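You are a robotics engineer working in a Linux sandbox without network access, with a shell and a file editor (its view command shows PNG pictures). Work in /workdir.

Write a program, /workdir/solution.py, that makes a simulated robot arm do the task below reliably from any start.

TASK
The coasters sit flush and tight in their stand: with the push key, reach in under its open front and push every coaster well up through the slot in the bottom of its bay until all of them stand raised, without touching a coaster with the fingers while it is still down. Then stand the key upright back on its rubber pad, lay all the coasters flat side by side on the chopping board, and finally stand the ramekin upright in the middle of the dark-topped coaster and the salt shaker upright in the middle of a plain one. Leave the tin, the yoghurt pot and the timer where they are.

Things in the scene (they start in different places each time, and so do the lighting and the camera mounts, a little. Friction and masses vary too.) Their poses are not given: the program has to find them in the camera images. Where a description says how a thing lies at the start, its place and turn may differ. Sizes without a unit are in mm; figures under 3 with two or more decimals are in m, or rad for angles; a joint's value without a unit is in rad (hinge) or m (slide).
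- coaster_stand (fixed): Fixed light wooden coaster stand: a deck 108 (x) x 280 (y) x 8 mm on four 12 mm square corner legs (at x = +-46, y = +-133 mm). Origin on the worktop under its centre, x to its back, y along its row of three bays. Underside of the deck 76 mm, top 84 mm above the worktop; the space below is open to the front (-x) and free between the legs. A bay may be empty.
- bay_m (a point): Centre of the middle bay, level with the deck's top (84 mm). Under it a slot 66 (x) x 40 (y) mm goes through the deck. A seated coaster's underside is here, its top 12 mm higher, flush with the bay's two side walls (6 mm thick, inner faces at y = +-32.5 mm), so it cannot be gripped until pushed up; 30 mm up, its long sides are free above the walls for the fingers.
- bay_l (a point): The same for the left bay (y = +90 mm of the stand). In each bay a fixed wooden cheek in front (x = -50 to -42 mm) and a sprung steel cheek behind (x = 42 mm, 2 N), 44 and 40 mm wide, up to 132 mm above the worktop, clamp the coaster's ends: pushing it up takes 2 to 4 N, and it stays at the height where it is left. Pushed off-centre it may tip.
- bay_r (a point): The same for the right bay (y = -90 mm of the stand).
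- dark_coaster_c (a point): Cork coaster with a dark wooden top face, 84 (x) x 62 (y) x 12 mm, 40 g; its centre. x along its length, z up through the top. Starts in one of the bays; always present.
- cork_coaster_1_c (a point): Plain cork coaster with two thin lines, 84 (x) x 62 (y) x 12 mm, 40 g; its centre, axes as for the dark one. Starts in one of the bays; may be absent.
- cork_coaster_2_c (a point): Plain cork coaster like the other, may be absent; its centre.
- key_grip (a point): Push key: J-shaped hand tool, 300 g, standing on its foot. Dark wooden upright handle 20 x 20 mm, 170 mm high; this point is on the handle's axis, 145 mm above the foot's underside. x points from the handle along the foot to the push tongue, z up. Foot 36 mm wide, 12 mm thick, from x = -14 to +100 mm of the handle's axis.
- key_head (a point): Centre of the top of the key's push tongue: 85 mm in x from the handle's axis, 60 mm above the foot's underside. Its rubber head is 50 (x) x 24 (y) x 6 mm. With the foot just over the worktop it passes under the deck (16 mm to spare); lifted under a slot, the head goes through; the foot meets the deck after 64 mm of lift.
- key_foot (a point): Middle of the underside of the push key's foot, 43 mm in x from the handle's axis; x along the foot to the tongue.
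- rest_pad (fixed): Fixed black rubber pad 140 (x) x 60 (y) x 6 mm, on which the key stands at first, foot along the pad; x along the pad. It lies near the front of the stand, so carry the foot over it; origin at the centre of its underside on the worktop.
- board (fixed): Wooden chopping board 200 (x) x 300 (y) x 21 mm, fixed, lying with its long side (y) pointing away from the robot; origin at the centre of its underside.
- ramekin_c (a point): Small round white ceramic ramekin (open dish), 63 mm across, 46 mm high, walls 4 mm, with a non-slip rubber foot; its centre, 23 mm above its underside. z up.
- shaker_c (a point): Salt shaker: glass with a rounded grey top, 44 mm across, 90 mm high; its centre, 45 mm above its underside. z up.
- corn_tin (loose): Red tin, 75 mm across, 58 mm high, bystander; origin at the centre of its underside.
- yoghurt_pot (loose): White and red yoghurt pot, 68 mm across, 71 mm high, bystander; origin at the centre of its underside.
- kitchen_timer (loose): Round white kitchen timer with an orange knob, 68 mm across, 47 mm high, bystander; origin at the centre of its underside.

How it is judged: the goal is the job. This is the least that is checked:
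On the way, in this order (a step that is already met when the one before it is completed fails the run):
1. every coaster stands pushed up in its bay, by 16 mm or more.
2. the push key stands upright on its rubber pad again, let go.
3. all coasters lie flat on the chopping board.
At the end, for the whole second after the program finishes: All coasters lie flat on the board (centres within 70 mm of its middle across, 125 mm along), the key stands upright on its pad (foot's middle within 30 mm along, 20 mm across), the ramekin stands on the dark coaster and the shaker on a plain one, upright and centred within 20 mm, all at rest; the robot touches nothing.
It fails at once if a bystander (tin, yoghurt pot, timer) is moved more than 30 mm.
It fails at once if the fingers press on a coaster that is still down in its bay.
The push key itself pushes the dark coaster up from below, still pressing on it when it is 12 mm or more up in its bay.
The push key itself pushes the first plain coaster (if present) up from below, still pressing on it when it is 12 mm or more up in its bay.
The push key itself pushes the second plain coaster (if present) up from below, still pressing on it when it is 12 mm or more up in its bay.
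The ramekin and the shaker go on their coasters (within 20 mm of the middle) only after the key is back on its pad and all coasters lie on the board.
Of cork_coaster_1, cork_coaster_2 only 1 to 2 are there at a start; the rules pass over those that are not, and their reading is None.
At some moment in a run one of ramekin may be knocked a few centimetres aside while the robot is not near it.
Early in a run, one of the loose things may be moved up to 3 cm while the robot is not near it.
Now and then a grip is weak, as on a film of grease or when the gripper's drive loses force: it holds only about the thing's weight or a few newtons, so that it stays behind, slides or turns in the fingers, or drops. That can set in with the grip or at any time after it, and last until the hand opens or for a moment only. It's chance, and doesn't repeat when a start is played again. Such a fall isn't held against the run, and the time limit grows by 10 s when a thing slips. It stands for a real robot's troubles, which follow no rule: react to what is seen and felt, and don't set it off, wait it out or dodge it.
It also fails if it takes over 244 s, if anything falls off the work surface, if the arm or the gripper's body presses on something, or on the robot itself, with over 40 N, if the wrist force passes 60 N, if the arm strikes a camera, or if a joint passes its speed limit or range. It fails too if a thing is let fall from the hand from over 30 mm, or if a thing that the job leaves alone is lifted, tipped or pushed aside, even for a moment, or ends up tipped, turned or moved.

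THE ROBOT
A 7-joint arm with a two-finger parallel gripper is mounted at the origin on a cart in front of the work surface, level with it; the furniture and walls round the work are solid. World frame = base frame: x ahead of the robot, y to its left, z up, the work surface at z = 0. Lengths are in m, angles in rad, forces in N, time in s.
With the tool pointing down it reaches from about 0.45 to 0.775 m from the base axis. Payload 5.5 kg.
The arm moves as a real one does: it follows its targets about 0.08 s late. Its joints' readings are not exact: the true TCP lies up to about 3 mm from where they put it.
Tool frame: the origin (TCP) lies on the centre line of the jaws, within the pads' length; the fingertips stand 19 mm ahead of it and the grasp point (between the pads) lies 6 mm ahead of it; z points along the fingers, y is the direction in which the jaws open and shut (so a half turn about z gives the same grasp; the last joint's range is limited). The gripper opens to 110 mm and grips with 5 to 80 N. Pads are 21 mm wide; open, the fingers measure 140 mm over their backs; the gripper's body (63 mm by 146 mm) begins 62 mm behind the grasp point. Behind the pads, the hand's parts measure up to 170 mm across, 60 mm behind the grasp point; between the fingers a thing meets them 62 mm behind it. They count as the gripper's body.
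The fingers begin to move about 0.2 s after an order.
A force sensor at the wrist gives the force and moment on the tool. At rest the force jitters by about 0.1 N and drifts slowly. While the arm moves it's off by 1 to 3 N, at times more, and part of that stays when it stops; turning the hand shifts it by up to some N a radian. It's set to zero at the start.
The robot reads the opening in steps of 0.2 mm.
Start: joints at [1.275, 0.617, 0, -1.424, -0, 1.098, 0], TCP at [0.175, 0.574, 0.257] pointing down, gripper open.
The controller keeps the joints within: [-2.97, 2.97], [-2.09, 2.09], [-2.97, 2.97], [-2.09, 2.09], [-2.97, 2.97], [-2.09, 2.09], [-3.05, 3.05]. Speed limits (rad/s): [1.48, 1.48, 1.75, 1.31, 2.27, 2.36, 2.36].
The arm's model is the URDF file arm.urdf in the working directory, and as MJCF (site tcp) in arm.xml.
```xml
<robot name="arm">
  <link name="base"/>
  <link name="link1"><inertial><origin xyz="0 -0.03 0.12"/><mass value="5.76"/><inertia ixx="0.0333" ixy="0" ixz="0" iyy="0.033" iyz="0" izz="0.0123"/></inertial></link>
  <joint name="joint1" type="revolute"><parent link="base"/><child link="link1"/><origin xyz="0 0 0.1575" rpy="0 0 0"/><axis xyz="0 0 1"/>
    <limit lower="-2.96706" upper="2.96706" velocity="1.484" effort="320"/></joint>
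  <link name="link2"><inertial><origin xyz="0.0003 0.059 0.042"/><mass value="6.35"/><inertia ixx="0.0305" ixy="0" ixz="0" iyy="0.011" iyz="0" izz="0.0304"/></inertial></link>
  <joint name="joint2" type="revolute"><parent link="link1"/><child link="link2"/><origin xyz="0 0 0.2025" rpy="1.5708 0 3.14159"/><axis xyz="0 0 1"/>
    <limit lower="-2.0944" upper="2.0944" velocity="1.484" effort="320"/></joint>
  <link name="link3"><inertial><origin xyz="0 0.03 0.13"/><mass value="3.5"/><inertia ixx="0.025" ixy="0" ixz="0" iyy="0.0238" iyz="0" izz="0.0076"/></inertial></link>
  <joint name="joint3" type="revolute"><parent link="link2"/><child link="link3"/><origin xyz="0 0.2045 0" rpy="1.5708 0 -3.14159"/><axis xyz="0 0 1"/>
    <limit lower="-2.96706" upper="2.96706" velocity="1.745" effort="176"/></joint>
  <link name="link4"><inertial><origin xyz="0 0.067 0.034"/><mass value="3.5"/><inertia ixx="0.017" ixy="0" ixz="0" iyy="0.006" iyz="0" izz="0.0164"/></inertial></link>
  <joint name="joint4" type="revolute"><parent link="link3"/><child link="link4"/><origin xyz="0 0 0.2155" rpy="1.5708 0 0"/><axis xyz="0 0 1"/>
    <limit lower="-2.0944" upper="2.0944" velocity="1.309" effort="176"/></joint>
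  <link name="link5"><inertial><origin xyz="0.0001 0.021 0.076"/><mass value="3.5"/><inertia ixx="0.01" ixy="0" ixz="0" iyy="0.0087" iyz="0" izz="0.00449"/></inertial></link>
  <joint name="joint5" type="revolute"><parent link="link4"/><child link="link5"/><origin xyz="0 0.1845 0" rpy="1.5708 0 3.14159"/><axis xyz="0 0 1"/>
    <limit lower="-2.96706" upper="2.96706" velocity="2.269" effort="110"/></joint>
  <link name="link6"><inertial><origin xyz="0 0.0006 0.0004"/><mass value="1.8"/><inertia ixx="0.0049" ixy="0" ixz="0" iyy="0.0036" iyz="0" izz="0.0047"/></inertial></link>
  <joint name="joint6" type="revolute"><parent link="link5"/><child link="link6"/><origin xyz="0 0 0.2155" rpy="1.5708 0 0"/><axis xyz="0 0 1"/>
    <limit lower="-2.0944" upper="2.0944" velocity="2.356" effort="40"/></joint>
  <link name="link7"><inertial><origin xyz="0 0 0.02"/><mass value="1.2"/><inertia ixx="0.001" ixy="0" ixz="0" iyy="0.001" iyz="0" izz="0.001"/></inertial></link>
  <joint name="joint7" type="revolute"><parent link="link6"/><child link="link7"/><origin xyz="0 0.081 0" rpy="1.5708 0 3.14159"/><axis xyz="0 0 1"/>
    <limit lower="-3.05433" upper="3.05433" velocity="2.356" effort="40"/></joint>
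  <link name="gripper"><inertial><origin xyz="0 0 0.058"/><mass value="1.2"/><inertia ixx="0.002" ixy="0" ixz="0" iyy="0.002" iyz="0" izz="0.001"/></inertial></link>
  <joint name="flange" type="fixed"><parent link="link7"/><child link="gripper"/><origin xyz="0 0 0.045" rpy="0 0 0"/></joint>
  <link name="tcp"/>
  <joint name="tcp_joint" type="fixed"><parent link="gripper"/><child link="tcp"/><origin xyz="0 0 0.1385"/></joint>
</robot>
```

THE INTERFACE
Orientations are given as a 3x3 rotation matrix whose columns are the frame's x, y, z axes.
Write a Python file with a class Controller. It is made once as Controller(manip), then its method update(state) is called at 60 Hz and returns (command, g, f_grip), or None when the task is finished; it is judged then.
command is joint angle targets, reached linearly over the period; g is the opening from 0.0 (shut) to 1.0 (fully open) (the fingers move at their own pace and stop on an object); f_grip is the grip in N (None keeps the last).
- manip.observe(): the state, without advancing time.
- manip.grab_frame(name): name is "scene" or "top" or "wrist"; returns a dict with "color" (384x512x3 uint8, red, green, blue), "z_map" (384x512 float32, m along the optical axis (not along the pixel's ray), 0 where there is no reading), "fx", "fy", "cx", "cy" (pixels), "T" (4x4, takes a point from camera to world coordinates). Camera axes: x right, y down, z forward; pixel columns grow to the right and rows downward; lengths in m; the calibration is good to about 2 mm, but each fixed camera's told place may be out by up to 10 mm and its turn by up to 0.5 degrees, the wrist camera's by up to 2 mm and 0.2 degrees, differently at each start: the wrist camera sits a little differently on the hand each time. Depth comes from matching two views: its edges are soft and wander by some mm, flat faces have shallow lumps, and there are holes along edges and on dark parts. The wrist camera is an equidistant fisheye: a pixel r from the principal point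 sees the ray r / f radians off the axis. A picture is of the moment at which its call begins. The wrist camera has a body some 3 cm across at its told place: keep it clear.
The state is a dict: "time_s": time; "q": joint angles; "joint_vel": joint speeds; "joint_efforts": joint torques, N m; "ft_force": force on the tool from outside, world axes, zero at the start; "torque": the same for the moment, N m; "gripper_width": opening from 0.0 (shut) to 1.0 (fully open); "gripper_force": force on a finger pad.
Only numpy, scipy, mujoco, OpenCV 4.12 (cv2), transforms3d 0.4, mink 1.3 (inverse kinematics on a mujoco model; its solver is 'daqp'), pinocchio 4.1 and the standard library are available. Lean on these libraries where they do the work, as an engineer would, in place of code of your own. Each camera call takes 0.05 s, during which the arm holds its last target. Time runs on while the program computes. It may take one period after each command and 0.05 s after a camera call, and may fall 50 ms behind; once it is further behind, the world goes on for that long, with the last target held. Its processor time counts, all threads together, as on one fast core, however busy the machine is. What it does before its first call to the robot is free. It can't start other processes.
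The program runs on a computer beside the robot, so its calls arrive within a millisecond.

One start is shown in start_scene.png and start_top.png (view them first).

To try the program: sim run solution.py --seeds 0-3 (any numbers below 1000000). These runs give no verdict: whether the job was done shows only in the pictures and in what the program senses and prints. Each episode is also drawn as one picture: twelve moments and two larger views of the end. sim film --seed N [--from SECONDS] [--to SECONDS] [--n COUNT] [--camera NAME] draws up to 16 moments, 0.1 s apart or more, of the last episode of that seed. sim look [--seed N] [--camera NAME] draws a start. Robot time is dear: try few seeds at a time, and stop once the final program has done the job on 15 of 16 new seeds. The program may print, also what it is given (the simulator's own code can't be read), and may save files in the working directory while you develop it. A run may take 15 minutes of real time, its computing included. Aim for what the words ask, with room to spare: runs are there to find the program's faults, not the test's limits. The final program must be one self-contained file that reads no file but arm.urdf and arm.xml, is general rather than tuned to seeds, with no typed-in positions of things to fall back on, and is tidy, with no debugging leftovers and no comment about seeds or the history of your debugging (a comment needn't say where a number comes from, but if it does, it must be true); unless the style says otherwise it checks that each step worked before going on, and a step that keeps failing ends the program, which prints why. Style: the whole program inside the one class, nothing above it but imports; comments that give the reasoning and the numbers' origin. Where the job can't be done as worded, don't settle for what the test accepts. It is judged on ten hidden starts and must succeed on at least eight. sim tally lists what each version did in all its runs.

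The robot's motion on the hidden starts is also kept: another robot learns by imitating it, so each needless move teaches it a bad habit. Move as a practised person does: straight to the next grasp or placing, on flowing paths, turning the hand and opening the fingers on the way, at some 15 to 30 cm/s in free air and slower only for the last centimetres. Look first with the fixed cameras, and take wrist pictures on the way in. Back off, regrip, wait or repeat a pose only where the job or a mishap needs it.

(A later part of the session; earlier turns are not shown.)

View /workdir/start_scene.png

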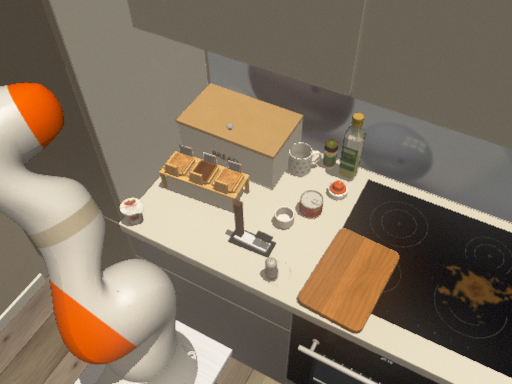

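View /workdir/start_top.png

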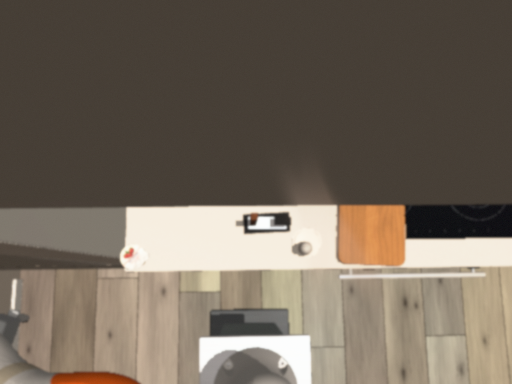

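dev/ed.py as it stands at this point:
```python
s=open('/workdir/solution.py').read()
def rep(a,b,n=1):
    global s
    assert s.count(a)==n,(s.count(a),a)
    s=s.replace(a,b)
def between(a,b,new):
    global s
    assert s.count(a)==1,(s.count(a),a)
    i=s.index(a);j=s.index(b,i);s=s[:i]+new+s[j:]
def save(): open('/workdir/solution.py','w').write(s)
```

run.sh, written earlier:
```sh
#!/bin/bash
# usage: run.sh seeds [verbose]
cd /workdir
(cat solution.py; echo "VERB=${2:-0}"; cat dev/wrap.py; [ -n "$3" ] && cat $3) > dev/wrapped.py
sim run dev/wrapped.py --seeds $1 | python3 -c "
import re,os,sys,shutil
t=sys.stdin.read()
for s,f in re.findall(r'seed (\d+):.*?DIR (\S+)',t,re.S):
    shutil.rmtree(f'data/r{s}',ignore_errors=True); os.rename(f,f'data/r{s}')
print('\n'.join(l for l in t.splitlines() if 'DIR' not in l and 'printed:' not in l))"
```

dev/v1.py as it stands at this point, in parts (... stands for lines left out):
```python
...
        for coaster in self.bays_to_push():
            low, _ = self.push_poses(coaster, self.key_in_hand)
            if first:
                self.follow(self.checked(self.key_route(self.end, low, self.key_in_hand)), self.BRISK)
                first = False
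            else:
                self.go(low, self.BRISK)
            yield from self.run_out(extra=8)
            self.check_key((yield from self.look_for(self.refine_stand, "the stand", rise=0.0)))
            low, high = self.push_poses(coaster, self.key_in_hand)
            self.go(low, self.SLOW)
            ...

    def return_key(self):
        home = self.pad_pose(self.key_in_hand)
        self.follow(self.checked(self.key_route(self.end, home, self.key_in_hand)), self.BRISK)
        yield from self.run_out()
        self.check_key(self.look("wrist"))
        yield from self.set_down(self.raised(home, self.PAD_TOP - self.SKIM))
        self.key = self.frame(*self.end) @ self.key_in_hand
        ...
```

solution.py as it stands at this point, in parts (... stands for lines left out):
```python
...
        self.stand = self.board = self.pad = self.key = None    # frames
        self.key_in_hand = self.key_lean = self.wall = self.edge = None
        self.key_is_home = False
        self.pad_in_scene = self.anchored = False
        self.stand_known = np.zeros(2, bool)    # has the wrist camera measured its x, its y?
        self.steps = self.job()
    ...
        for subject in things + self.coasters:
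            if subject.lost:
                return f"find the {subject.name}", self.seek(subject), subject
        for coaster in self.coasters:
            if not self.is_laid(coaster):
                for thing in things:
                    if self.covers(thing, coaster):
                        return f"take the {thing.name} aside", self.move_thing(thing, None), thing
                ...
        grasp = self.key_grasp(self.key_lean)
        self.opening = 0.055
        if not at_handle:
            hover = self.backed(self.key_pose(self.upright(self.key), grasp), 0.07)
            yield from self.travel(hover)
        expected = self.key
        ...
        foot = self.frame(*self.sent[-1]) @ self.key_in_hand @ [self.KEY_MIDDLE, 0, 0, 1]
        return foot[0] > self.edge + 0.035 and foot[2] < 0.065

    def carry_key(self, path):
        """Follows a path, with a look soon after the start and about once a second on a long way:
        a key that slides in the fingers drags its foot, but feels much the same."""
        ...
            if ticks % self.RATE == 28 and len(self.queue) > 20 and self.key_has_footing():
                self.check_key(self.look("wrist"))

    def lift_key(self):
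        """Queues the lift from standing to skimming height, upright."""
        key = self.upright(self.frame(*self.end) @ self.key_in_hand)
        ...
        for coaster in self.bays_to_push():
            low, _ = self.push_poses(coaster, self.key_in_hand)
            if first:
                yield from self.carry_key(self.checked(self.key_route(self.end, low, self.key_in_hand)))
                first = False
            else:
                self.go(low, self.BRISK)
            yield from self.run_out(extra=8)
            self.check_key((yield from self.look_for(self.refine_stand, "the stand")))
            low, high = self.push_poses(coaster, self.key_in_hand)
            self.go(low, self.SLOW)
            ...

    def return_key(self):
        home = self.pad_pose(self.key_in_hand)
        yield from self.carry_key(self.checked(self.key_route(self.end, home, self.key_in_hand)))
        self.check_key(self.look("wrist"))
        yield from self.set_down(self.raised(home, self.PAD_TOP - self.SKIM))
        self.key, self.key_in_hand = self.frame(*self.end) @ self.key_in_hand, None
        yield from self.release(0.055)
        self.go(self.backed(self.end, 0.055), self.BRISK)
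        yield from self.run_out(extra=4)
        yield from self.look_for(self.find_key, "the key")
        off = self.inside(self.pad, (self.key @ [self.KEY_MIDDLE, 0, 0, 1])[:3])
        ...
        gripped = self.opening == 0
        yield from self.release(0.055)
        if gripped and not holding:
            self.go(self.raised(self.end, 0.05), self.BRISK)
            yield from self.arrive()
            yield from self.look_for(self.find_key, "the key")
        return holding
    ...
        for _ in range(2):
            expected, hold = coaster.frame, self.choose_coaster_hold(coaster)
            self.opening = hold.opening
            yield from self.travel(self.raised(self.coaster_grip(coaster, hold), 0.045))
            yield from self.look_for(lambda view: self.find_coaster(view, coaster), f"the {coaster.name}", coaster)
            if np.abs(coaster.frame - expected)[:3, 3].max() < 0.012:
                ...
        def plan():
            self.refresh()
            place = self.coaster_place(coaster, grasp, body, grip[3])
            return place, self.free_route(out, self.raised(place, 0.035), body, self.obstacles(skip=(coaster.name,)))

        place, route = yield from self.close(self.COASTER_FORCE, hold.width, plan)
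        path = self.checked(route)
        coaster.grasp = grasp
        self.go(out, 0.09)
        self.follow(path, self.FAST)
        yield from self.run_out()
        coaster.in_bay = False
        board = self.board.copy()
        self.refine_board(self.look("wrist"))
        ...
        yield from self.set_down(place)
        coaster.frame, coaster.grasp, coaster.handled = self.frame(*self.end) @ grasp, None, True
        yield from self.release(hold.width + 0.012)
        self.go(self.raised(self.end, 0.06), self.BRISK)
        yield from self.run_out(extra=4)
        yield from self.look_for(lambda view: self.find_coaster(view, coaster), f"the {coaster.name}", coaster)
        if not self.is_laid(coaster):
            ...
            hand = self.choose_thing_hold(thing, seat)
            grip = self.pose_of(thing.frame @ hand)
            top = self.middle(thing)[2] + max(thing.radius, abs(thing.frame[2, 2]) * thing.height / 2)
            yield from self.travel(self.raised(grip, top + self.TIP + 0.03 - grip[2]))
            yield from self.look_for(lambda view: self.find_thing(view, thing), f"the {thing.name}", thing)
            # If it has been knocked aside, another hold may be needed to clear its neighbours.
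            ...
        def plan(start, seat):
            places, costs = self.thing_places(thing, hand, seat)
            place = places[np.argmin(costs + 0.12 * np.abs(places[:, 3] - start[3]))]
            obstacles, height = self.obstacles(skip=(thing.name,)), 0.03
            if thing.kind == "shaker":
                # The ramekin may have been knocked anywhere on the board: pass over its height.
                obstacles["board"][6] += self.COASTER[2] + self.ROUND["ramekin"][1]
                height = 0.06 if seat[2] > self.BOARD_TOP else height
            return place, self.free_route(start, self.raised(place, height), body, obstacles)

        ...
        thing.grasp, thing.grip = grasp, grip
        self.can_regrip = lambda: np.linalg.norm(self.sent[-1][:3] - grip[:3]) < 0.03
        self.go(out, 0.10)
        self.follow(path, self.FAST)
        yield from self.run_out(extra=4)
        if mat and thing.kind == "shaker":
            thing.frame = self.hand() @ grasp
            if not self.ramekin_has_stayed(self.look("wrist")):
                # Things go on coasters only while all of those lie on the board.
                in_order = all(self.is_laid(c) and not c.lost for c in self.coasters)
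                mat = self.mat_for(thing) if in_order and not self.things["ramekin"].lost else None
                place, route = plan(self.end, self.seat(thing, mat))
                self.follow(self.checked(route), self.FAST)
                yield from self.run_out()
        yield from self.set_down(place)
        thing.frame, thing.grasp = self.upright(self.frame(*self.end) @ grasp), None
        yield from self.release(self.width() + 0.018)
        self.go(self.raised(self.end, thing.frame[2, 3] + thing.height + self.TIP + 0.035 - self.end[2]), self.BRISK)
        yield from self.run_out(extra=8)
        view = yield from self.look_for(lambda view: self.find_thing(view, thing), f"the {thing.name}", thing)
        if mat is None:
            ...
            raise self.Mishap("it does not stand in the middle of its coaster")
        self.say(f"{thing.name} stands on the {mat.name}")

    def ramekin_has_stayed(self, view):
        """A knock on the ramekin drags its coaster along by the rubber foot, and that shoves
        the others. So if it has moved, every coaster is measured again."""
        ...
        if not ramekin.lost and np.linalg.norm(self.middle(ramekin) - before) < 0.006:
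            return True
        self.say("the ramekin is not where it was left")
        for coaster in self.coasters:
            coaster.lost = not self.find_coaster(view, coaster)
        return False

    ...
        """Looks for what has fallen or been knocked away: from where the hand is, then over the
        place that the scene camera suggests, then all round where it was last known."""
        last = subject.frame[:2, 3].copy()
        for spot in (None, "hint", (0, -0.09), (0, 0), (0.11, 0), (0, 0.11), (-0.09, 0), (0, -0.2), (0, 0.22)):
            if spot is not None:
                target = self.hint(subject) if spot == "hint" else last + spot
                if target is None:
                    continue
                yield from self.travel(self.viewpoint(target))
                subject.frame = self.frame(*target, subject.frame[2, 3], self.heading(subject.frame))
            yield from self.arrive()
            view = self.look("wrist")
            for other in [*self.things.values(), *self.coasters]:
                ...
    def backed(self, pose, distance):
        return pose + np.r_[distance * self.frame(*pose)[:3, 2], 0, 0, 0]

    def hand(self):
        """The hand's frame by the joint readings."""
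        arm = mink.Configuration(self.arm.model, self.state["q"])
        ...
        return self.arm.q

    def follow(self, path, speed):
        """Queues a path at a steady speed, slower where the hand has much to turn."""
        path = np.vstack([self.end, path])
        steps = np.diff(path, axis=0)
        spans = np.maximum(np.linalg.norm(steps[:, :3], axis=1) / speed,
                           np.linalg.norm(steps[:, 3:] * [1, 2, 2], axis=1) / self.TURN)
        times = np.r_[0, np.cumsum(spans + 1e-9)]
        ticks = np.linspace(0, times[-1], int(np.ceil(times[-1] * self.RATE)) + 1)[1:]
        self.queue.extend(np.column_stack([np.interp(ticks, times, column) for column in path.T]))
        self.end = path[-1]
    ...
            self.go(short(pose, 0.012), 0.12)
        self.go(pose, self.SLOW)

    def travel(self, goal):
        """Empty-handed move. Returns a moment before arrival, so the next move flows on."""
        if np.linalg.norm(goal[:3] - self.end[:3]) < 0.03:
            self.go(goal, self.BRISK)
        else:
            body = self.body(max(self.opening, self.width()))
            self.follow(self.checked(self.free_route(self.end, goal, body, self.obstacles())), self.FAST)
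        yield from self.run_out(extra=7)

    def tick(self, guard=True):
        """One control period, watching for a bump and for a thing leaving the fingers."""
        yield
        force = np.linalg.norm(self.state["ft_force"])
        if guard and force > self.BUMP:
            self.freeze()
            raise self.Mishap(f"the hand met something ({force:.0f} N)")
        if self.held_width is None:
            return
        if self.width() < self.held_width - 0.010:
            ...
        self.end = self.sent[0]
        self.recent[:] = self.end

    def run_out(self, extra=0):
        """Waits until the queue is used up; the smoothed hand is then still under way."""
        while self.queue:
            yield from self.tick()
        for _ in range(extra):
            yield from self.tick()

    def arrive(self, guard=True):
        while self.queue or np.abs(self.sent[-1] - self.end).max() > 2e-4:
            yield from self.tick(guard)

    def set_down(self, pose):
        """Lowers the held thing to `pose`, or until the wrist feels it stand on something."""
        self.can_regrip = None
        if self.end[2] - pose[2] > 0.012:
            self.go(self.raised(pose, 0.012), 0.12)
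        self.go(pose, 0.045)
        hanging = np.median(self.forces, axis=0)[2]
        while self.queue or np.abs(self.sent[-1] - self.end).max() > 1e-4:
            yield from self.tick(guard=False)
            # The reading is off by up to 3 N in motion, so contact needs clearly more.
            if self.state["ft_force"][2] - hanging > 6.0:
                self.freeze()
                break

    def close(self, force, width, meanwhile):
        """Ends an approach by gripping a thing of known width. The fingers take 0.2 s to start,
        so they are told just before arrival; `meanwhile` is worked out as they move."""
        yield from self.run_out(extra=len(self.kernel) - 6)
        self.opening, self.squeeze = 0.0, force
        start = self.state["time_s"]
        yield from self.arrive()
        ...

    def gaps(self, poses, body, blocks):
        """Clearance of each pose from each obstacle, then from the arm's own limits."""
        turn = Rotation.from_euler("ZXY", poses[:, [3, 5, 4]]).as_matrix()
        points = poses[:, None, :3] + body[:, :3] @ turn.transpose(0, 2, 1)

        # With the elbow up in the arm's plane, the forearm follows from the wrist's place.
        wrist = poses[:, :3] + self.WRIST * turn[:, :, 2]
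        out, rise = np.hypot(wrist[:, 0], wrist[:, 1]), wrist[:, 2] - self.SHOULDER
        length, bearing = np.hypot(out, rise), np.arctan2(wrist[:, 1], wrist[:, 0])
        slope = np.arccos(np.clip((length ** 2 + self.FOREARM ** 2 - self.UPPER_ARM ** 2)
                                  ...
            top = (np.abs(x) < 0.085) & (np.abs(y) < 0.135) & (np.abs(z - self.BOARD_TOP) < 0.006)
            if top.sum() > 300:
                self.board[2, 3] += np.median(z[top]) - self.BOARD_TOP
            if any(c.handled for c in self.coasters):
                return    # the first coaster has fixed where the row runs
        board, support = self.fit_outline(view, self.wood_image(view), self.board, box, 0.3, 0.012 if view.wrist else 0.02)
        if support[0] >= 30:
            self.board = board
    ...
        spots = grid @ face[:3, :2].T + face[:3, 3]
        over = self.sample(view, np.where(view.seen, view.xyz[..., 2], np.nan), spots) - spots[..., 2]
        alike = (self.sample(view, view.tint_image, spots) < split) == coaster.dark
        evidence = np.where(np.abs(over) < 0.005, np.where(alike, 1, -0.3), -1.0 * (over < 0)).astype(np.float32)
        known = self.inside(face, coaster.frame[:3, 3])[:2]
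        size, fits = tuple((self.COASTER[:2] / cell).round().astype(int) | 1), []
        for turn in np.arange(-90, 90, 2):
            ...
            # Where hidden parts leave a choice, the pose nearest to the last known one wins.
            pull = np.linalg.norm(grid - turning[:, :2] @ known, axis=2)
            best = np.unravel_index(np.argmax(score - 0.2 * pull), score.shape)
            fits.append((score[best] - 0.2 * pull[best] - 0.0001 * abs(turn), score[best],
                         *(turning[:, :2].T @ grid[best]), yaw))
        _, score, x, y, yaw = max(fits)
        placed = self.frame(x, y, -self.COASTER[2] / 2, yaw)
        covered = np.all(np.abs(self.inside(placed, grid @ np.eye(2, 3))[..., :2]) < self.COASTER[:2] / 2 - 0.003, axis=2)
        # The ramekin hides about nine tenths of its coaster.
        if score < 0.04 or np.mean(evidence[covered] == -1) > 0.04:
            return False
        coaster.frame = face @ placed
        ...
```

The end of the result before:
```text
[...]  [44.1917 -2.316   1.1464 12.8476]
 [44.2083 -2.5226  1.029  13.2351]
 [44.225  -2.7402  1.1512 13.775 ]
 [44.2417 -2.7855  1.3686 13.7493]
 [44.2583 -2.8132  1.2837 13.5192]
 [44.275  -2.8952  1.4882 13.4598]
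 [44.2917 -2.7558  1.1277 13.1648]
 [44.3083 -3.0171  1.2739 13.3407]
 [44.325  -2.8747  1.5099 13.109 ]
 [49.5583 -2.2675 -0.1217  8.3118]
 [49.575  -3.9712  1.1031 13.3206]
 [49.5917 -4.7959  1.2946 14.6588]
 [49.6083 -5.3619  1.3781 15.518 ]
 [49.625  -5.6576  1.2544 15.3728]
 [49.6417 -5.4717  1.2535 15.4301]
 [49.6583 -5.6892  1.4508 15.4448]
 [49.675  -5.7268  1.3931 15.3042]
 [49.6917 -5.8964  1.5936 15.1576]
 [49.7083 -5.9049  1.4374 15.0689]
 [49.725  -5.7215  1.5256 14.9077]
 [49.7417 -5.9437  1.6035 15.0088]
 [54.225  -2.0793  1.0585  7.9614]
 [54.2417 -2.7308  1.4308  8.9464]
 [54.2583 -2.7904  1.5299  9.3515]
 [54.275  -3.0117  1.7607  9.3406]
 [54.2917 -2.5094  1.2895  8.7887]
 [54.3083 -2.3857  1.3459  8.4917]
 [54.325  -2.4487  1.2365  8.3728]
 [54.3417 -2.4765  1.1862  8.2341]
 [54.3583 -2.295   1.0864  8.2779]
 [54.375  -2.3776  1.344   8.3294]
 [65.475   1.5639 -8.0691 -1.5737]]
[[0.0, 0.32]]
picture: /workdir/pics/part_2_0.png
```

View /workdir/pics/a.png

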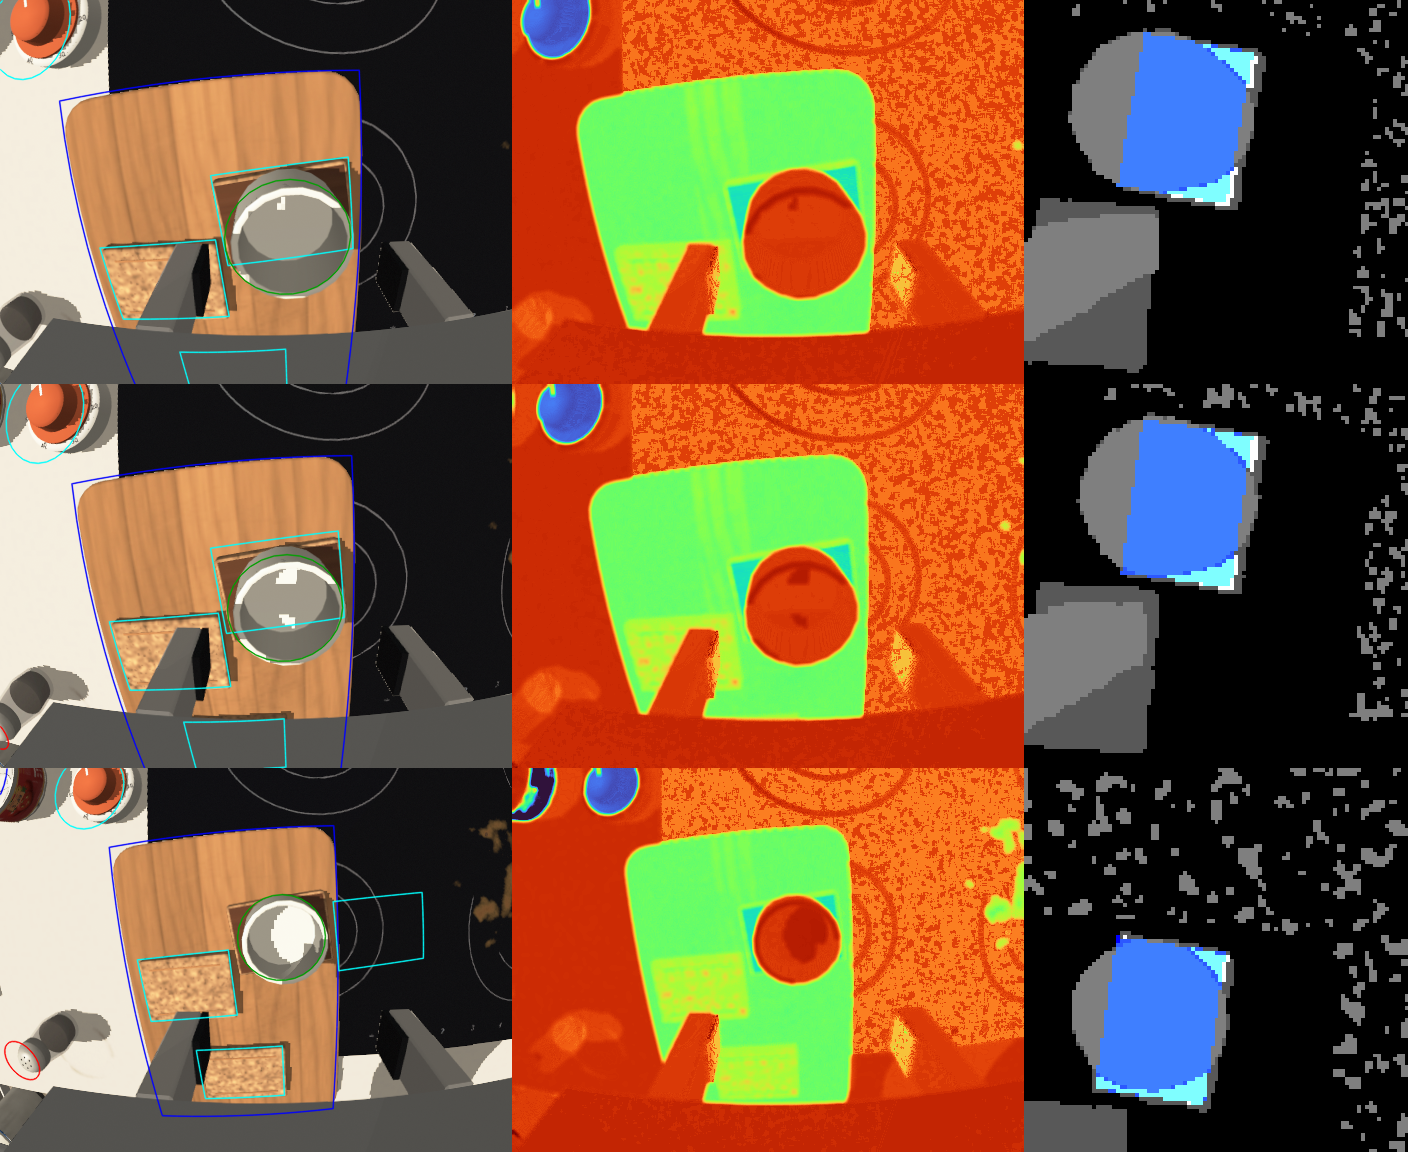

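View /workdir/pics/part_2_0.png

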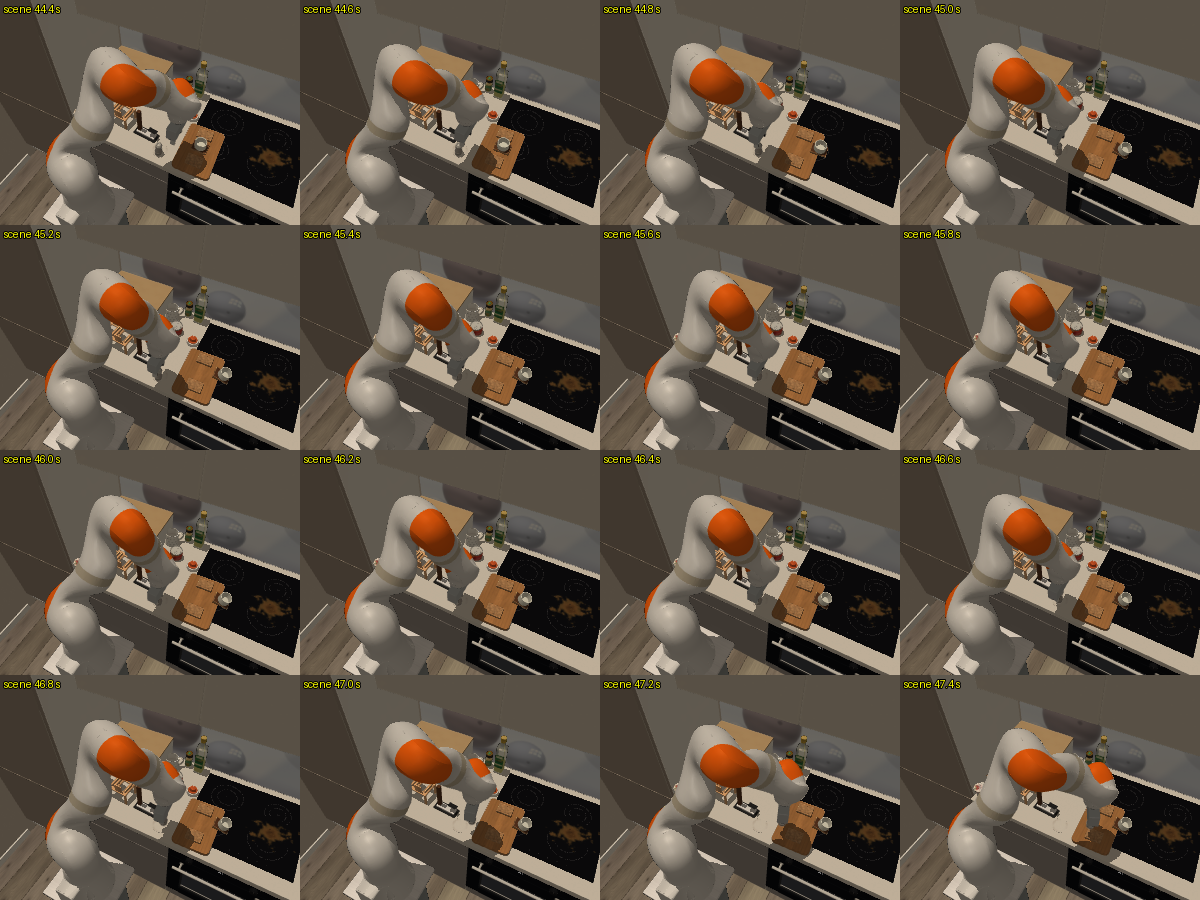

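```bash
cd /workdir/dev; python3 - <<'E'
from ed import *
# covered coaster
rep('''        evidence = np.where(np.abs(over) < 0.005, np.where(alike, 1, -0.3), -1.0 * (over < 0)).astype(np.float32)
''','''        level = np.abs(over) < 0.005
        alike = cv2.dilate((alike & level).astype(np.uint8), np.ones((3, 3))) > 0    # the dark top has a cork rim
        evidence = np.where(level, np.where(alike, 1, -0.3), -1.0 * (over < 0)).astype(np.float32)
''')
rep('''            fits.append((score[best] - 0.2 * pull[best] - 0.0001 * abs(turn), score[best],
                         *(turning[:, :2].T @ grid[best]), yaw))
        _, score, x, y, yaw = max(fits)
''','''            fits.append((score[best] - 0.2 * pull[best] - 0.0001 * abs(turn), *(turning[:, :2].T @ grid[best]), yaw))
        _, x, y, yaw = max(fits)
''')
rep('''        # The ramekin hides about nine tenths of its coaster.
        if score < 0.04 or np.mean(evidence[covered] == -1) > 0.04:''','''        # The ramekin may hide all but two corners of its coaster.
        if np.mean(evidence[covered] == 1) < 0.03 or np.mean(evidence[covered] == -1) > 0.04:''')
# tidy the row
rep('''        for coaster in self.coasters:
            if not self.is_laid(coaster):
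                for thing''','''        if any(not c.in_bay and not self.is_laid(c) for c in self.coasters):
            # One has to be laid again, so the whole row is put straight, from its middle.
            for coaster in self.coasters:
                off = self.inside(self.board, coaster.frame[:3, 3])[:2] - [0, coaster.slot]
                coaster.handled &= bool(np.linalg.norm(off) < 0.02)
        for coaster in sorted(self.coasters, key=lambda c: (c.in_bay, not (c.dark or c.in_bay))):
            if not self.is_laid(coaster):
                for thing''')
# key carry
between("    def carry_key(self","    def lift_key","")
rep('''                yield from self.carry_key(self.checked(self.key_route(self.end, low, self.key_in_hand)))
''','''                self.follow(self.checked(self.key_route(self.end, low, self.key_in_hand)), self.BRISK)
                # A key that stays behind in a slippery grip feels much the same, so look.
                for _ in range(16):
                    yield from self.tick()
                self.check_key(self.look("wrist"))
''')
rep('''        yield from self.carry_key(self.checked(self.key_route(self.end, home, self.key_in_hand)))
''','''        self.follow(self.checked(self.key_route(self.end, home, self.key_in_hand)), self.BRISK)
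        yield from self.run_out(self.EASED)
''')
rep("            yield from self.run_out(extra=8)\n            self.check_key","            yield from self.run_out(self.EASED)\n            self.check_key")
rep('''        self.go(self.backed(self.end, 0.055), self.BRISK)
        yield from self.run_out(extra=4)''','''        self.go(self.backed(self.end, 0.055), self.BRISK)
        yield from self.run_out(self.EASED)''')
rep("grasp), 0.07)","grasp), 0.08)")
rep("    TRIES = 4\n","""    # The arm halts for 0.05 s at every picture. So pictures are taken where it is slow anyway:
    # this many ticks after the end of a queued move, when it has lost half its speed.
    EASED = 11
    TRIES = 4
""")
# travel / glide
between("    def travel(self","    def tick(self",'''    def travel(self, goal):
        """Empty-handed move to a pose above the next target."""
        if np.linalg.norm(goal[:3] - self.end[:3]) < 0.03:
            yield from self.glide([goal])
        else:
            body = self.body(max(self.opening, self.width()))
            yield from self.glide(self.checked(self.free_route(self.end, goal, body, self.obstacles())))

    def glide(self, path):
        """Follows a path through free air, eases off and starts down. Returns while the hand
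        sinks slowly: the moment for a picture, from which the last centimetres flow on."""
        left = np.linalg.norm(np.array(path)[:, :3] - path[-1][:3], axis=1)
        self.follow(path, np.interp(left, (0, 0.05), (self.BRISK, self.FAST)))
        self.go(self.raised(self.end, -0.009), self.SLOW)
        yield from self.run_out(4)

''')
rep('''        """Queues a path at a steady speed, slower where the hand has much to turn."""''','''        """Queues a path at the given speed, slower where the hand or the elbow has much to turn."""''')
rep('''        times = np.r_[0, np.cumsum(spans + 1e-9)]
''','''        length = np.linalg.norm(self.wrist_of(path)[0] - [0, 0, self.SHOULDER], axis=1)
        elbow = np.arccos(np.clip((length ** 2 - self.UPPER_ARM ** 2 - self.FOREARM ** 2)
                                  / (2 * self.UPPER_ARM * self.FOREARM), -1, 1))
        spans = np.maximum(spans, np.abs(np.diff(elbow)) / (0.7 * self.JOINT_SPEED[3]))
        times = np.r_[0, np.cumsum(spans + 1e-9)]
''')
rep('''    def hand(self):''','''    def wrist_of(self, poses):
        """The wrist's centre and the hand's rotation for many poses."""
        turn = Rotation.from_euler("ZXY", poses[:, [3, 5, 4]]).as_matrix()
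        return poses[:, :3] + self.WRIST * turn[:, :, 2], turn

    def hand(self):''')
rep('''        turn = Rotation.from_euler("ZXY", poses[:, [3, 5, 4]]).as_matrix()
        points =''','''        wrist, turn = self.wrist_of(poses)
        points =''')
rep("        wrist = poses[:, :3] + self.WRIST * turn[:, :, 2]\n","")
rep("    def run_out(self, extra=0):\n        \"\"\"Waits until the queue is used up; the smoothed hand is then still under way.\"\"\"","    def run_out(self, extra=0):\n        \"\"\"Waits until `extra` ticks after the queue is used up; the smoothed hand is still under way.\"\"\"")
rep('''    def arrive(self, guard=True):
        while self.queue or np.abs(self.sent[-1] - self.end).max() > 2e-4:''','''    def arrive(self, guard=True, within=2e-4):
        while self.queue or np.abs(self.sent[-1] - self.end).max() > within:''')
rep("        yield from self.run_out(extra=len(self.kernel) - 6)\n","        yield from self.arrive(within=0.001)\n")
between('''        """Lowers the held thing to `pose`''',"    def close(self",'''        """Lowers the held thing to `pose`, or until the wrist feels it stand on something.
        It stops a millimetre short, for pressing that far into the support would take 30 N."""
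        self.can_regrip = None
        if self.end[2] - pose[2] > 0.012:
            self.go(self.raised(pose, 0.012), 0.12)
        self.go(self.raised(pose, 0.001), 0.045)
        hanging = np.median(self.forces, axis=0)[2]
        while self.queue or np.abs(self.sent[-1] - self.end).max() > 2e-4:
            yield from self.tick(guard=False)
            # The reading is off by up to 3 N in motion, so contact needs clearly more.
            if self.state["ft_force"][2] - hanging > 6.0:
                self.freeze()
                self.go(self.raised(self.end, 0.0005), self.SLOW)
                break

''')
# coaster
rep("self.coaster_grip(coaster, hold), 0.045))","self.coaster_grip(coaster, hold), 0.05))")
rep('''        self.follow(path, self.FAST)
        yield from self.run_out()
        coaster.in_bay = False
        board = self.board.copy()
        self.refine_board(self.look("wrist"))
        place = self.pose_of(self.board @ np.linalg.inv(board) @ self.frame(*place))
        yield from self.set_down(place)
''','''        yield from self.glide(path)
        coaster.in_bay = False
        if not self.board_known:
            before = np.linalg.inv(self.board)
            self.refine_board(self.look("wrist"))
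            place = self.pose_of(self.board @ before @ self.frame(*place))
        # Pulled from the cheeks, a coaster sits about a millimetre lower in the pads than it was gripped.
        yield from self.set_down(self.raised(place, 0.001))
''')
rep("self.raised(place, 0.035), body, self.obstacles(skip=(coaster.name,)))","self.raised(place, 0.04), body, self.obstacles(skip=(coaster.name,)))")
rep('''        self.go(self.raised(self.end, 0.06), self.BRISK)
        yield from self.run_out(extra=4)''','''        self.go(self.raised(self.end, 0.05), self.BRISK)
        yield from self.run_out(self.EASED)''')
rep('''            if any(c.handled for c in self.coasters):
                return    # the first coaster has fixed where the row runs
''','''            self.board_known = True
''')
rep("self.pad_in_scene = self.anchored = False","self.pad_in_scene = self.anchored = self.board_known = False")
# things
rep("top + self.TIP + 0.03 - grip[2]","top + self.TIP + 0.035 - grip[2]")
rep('''        rings = [''','''        if mat and thing.kind == "shaker":
            yield from self.arrive(within=0.003)
            if self.row_is_upset():
                self.go(self.raised(grip, top + self.TIP + 0.015 - grip[2]), self.BRISK)
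                yield from self.run_out()
                return

        rings = [''')
rep("self.obstacles(skip=(thing.name,)), 0.03\n","self.obstacles(skip=(thing.name,)), 0.035\n")
rep("height = 0.06 if seat","height = 0.068 if seat")
rep('''        self.follow(path, self.FAST)
        yield from self.run_out(extra=4)
        if mat''','''        yield from self.glide(path)
        if mat''')
rep('''                self.follow(self.checked(route), self.FAST)
                yield from self.run_out()
''','''                yield from self.glide(self.checked(route))
''')
rep("+ self.TIP + 0.035 - self.end[2]), self.BRISK)\n        yield from self.run_out(extra=8)","+ self.TIP + 0.03 - self.end[2]), self.BRISK)\n        yield from self.run_out(self.EASED)")
rep('''    def ramekin_has_stayed(self''','''    def row_is_upset(self):
        """Whether the scene camera shows the ramekin knocked so far that a coaster must have left
        the board's middle part. The shaker then waits where it stands."""
        ramekin = self.things["ramekin"]
        if not self.is_seated(ramekin):
            return False
        at, score = self.spot(self.look("scene"), ramekin, ramekin.frame[:2, 3], 0.18)
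        x, y, _ = self.inside(self.board, np.r_[at, 0])
        moved = np.linalg.norm(at - ramekin.frame[:2, 3])
        if score < 0.45 or moved < 0.025 or (abs(x) < 0.06 and abs(y - self.SLOTS[1]) < 0.05):
            return False
        self.say(f"the ramekin has been knocked {1000 * moved:.0f} mm aside")
        ramekin.frame = self.frame(*at, ramekin.frame[2, 3])
        for subject in (ramekin, *self.coasters):
            subject.lost = True
        return True

    def ramekin_has_stayed(self''')
rep('''            if spot is not None:
                target''','''            if spot is None:
                yield from self.arrive()
            else:
                target''')
rep('''self.heading(subject.frame))
            yield from self.arrive()
''','''self.heading(subject.frame))
''')
rep('''        for spot in (None, "hint", (0, -0.09), (0, 0), (0.11, 0), (0, 0.11), (-0.09, 0), (0, -0.2), (0, 0.22)):
''','''        spots = [None, "hint", (0, 0), (0, -0.1), (0.11, 0), (0, 0.11), (-0.09, 0), (0, -0.2), (0, 0.22)]
        for spot in spots[int(np.linalg.norm(last - self.end[:2]) > 0.13):]:
''')
save()
E
./run.sh 2-5 0
```

```text
seed 2: ran (71.94 s, 0.26 s of it while the program computed)
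  peaks (forces smoothed over 0.04 s; joint_speed as a share of its limit): {'wrist_N': 5.03, 'joint_speed': 0.74}
       4.2 s  key: the grip has weakened to 13 N
       8.3 s  plain coaster of the left bay is up by 31 mm
      10.6 s  plain coaster of the middle bay is up by 31 mm
      12.9 s  dark coaster of the right bay is up by 32 mm
      15.9 s  key is back on its pad
      18.1 s  the pot 1 has moved by 10 mm
      21.9 s  dark coaster of the right bay lies on the board
      29.1 s  plain coaster of the middle bay lies on the board
      32.5 s  the pot 1 has moved by 9 mm
      37.0 s  plain coaster of the left bay lies on the board
      42.0 s  ramekin stands on the dark coaster of the right bay
      44.1 s  the ramekin has been knocked 78 mm aside
      50.6 s  ramekin stands aside
      55.3 s  dark coaster of the right bay lies on the board
      56.9 s  the ramekin has moved by 10 mm
      59.3 s  plain coaster of the left bay lies on the board
      64.4 s  ramekin stands on the dark coaster of the right bay
      70.5 s  shaker stands on the plain coaster of the middle bay
      70.6 s  done
seed 3: ran (50.56 s, 0.24 s of it while the program computed)
  peaks (forces smoothed over 0.04 s; joint_speed as a share of its limit): {'wrist_N': 6.37, 'joint_speed': 0.73}
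       6.9 s  dark coaster of the right bay is up by 32 mm
       9.2 s  plain coaster of the middle bay is up by 31 mm
      11.5 s  plain coaster of the left bay is up by 31 mm
      14.7 s  key is back on its pad
      20.5 s  dark coaster of the right bay lies on the board
      27.0 s  plain coaster of the middle bay lies on the board
      34.2 s  plain coaster of the left bay lies on the board
      40.4 s  ramekin stands on the dark coaster of the right bay
      41.9 s  set the shaker: the shaker is not where it was expected
      49.2 s  giving up: cannot find the shaker
seed 4: ran (49.42 s, 0.3 s of it while the program computed)
  peaks (forces smoothed over 0.04 s; joint_speed as a share of its limit): {'wrist_N': 4.76, 'joint_speed': 0.63}
       3.8 s  the ramekin has moved by 18 mm
       6.7 s  dark coaster of the right bay is up by 32 mm
       9.0 s  plain coaster of the middle bay is up by 31 mm
      11.3 s  plain coaster of the left bay is up by 31 mm
      14.5 s  key is back on its pad
      20.6 s  dark coaster of the right bay lies on the board
      28.1 s  plain coaster of the middle bay lies on the board
      36.2 s  plain coaster of the left bay lies on the board
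      41.5 s  ramekin stands on the dark coaster of the right bay
      47.9 s  shaker stands on the plain coaster of the middle bay
      48.1 s  done
seed 5: ran (44.77 s, 0.4 s of it while the program computed)
  peaks (forces smoothed over 0.04 s; joint_speed as a share of its limit): {'wrist_N': 4.75, 'joint_speed': 0.68}
       7.7 s  dark coaster of the right bay is up by 32 mm
      10.6 s  plain coaster of the left bay is up by 31 mm
      14.5 s  key is back on its pad
      20.7 s  dark coaster of the right bay lies on the board
      24.3 s  the ramekin has moved by 74 mm
      25.0 s  lay the plain coaster of the left bay: it has slipped out of the fingers
      32.1 s  plain coaster of the left bay lies on the board
      37.2 s  ramekin stands on the dark coaster of the right bay
      43.3 s  shaker stands on the plain coaster of the left bay
      43.5 s  done
seed 2 drawn, picture: /workdir/pics/film_42_2.png
seed 3 drawn, picture: /workdir/pics/film_42_3.png
seed 4 drawn, picture: /workdir/pics/film_42_4.png
seed 5 drawn, picture: /workdir/pics/film_42_5.png
4 run
```

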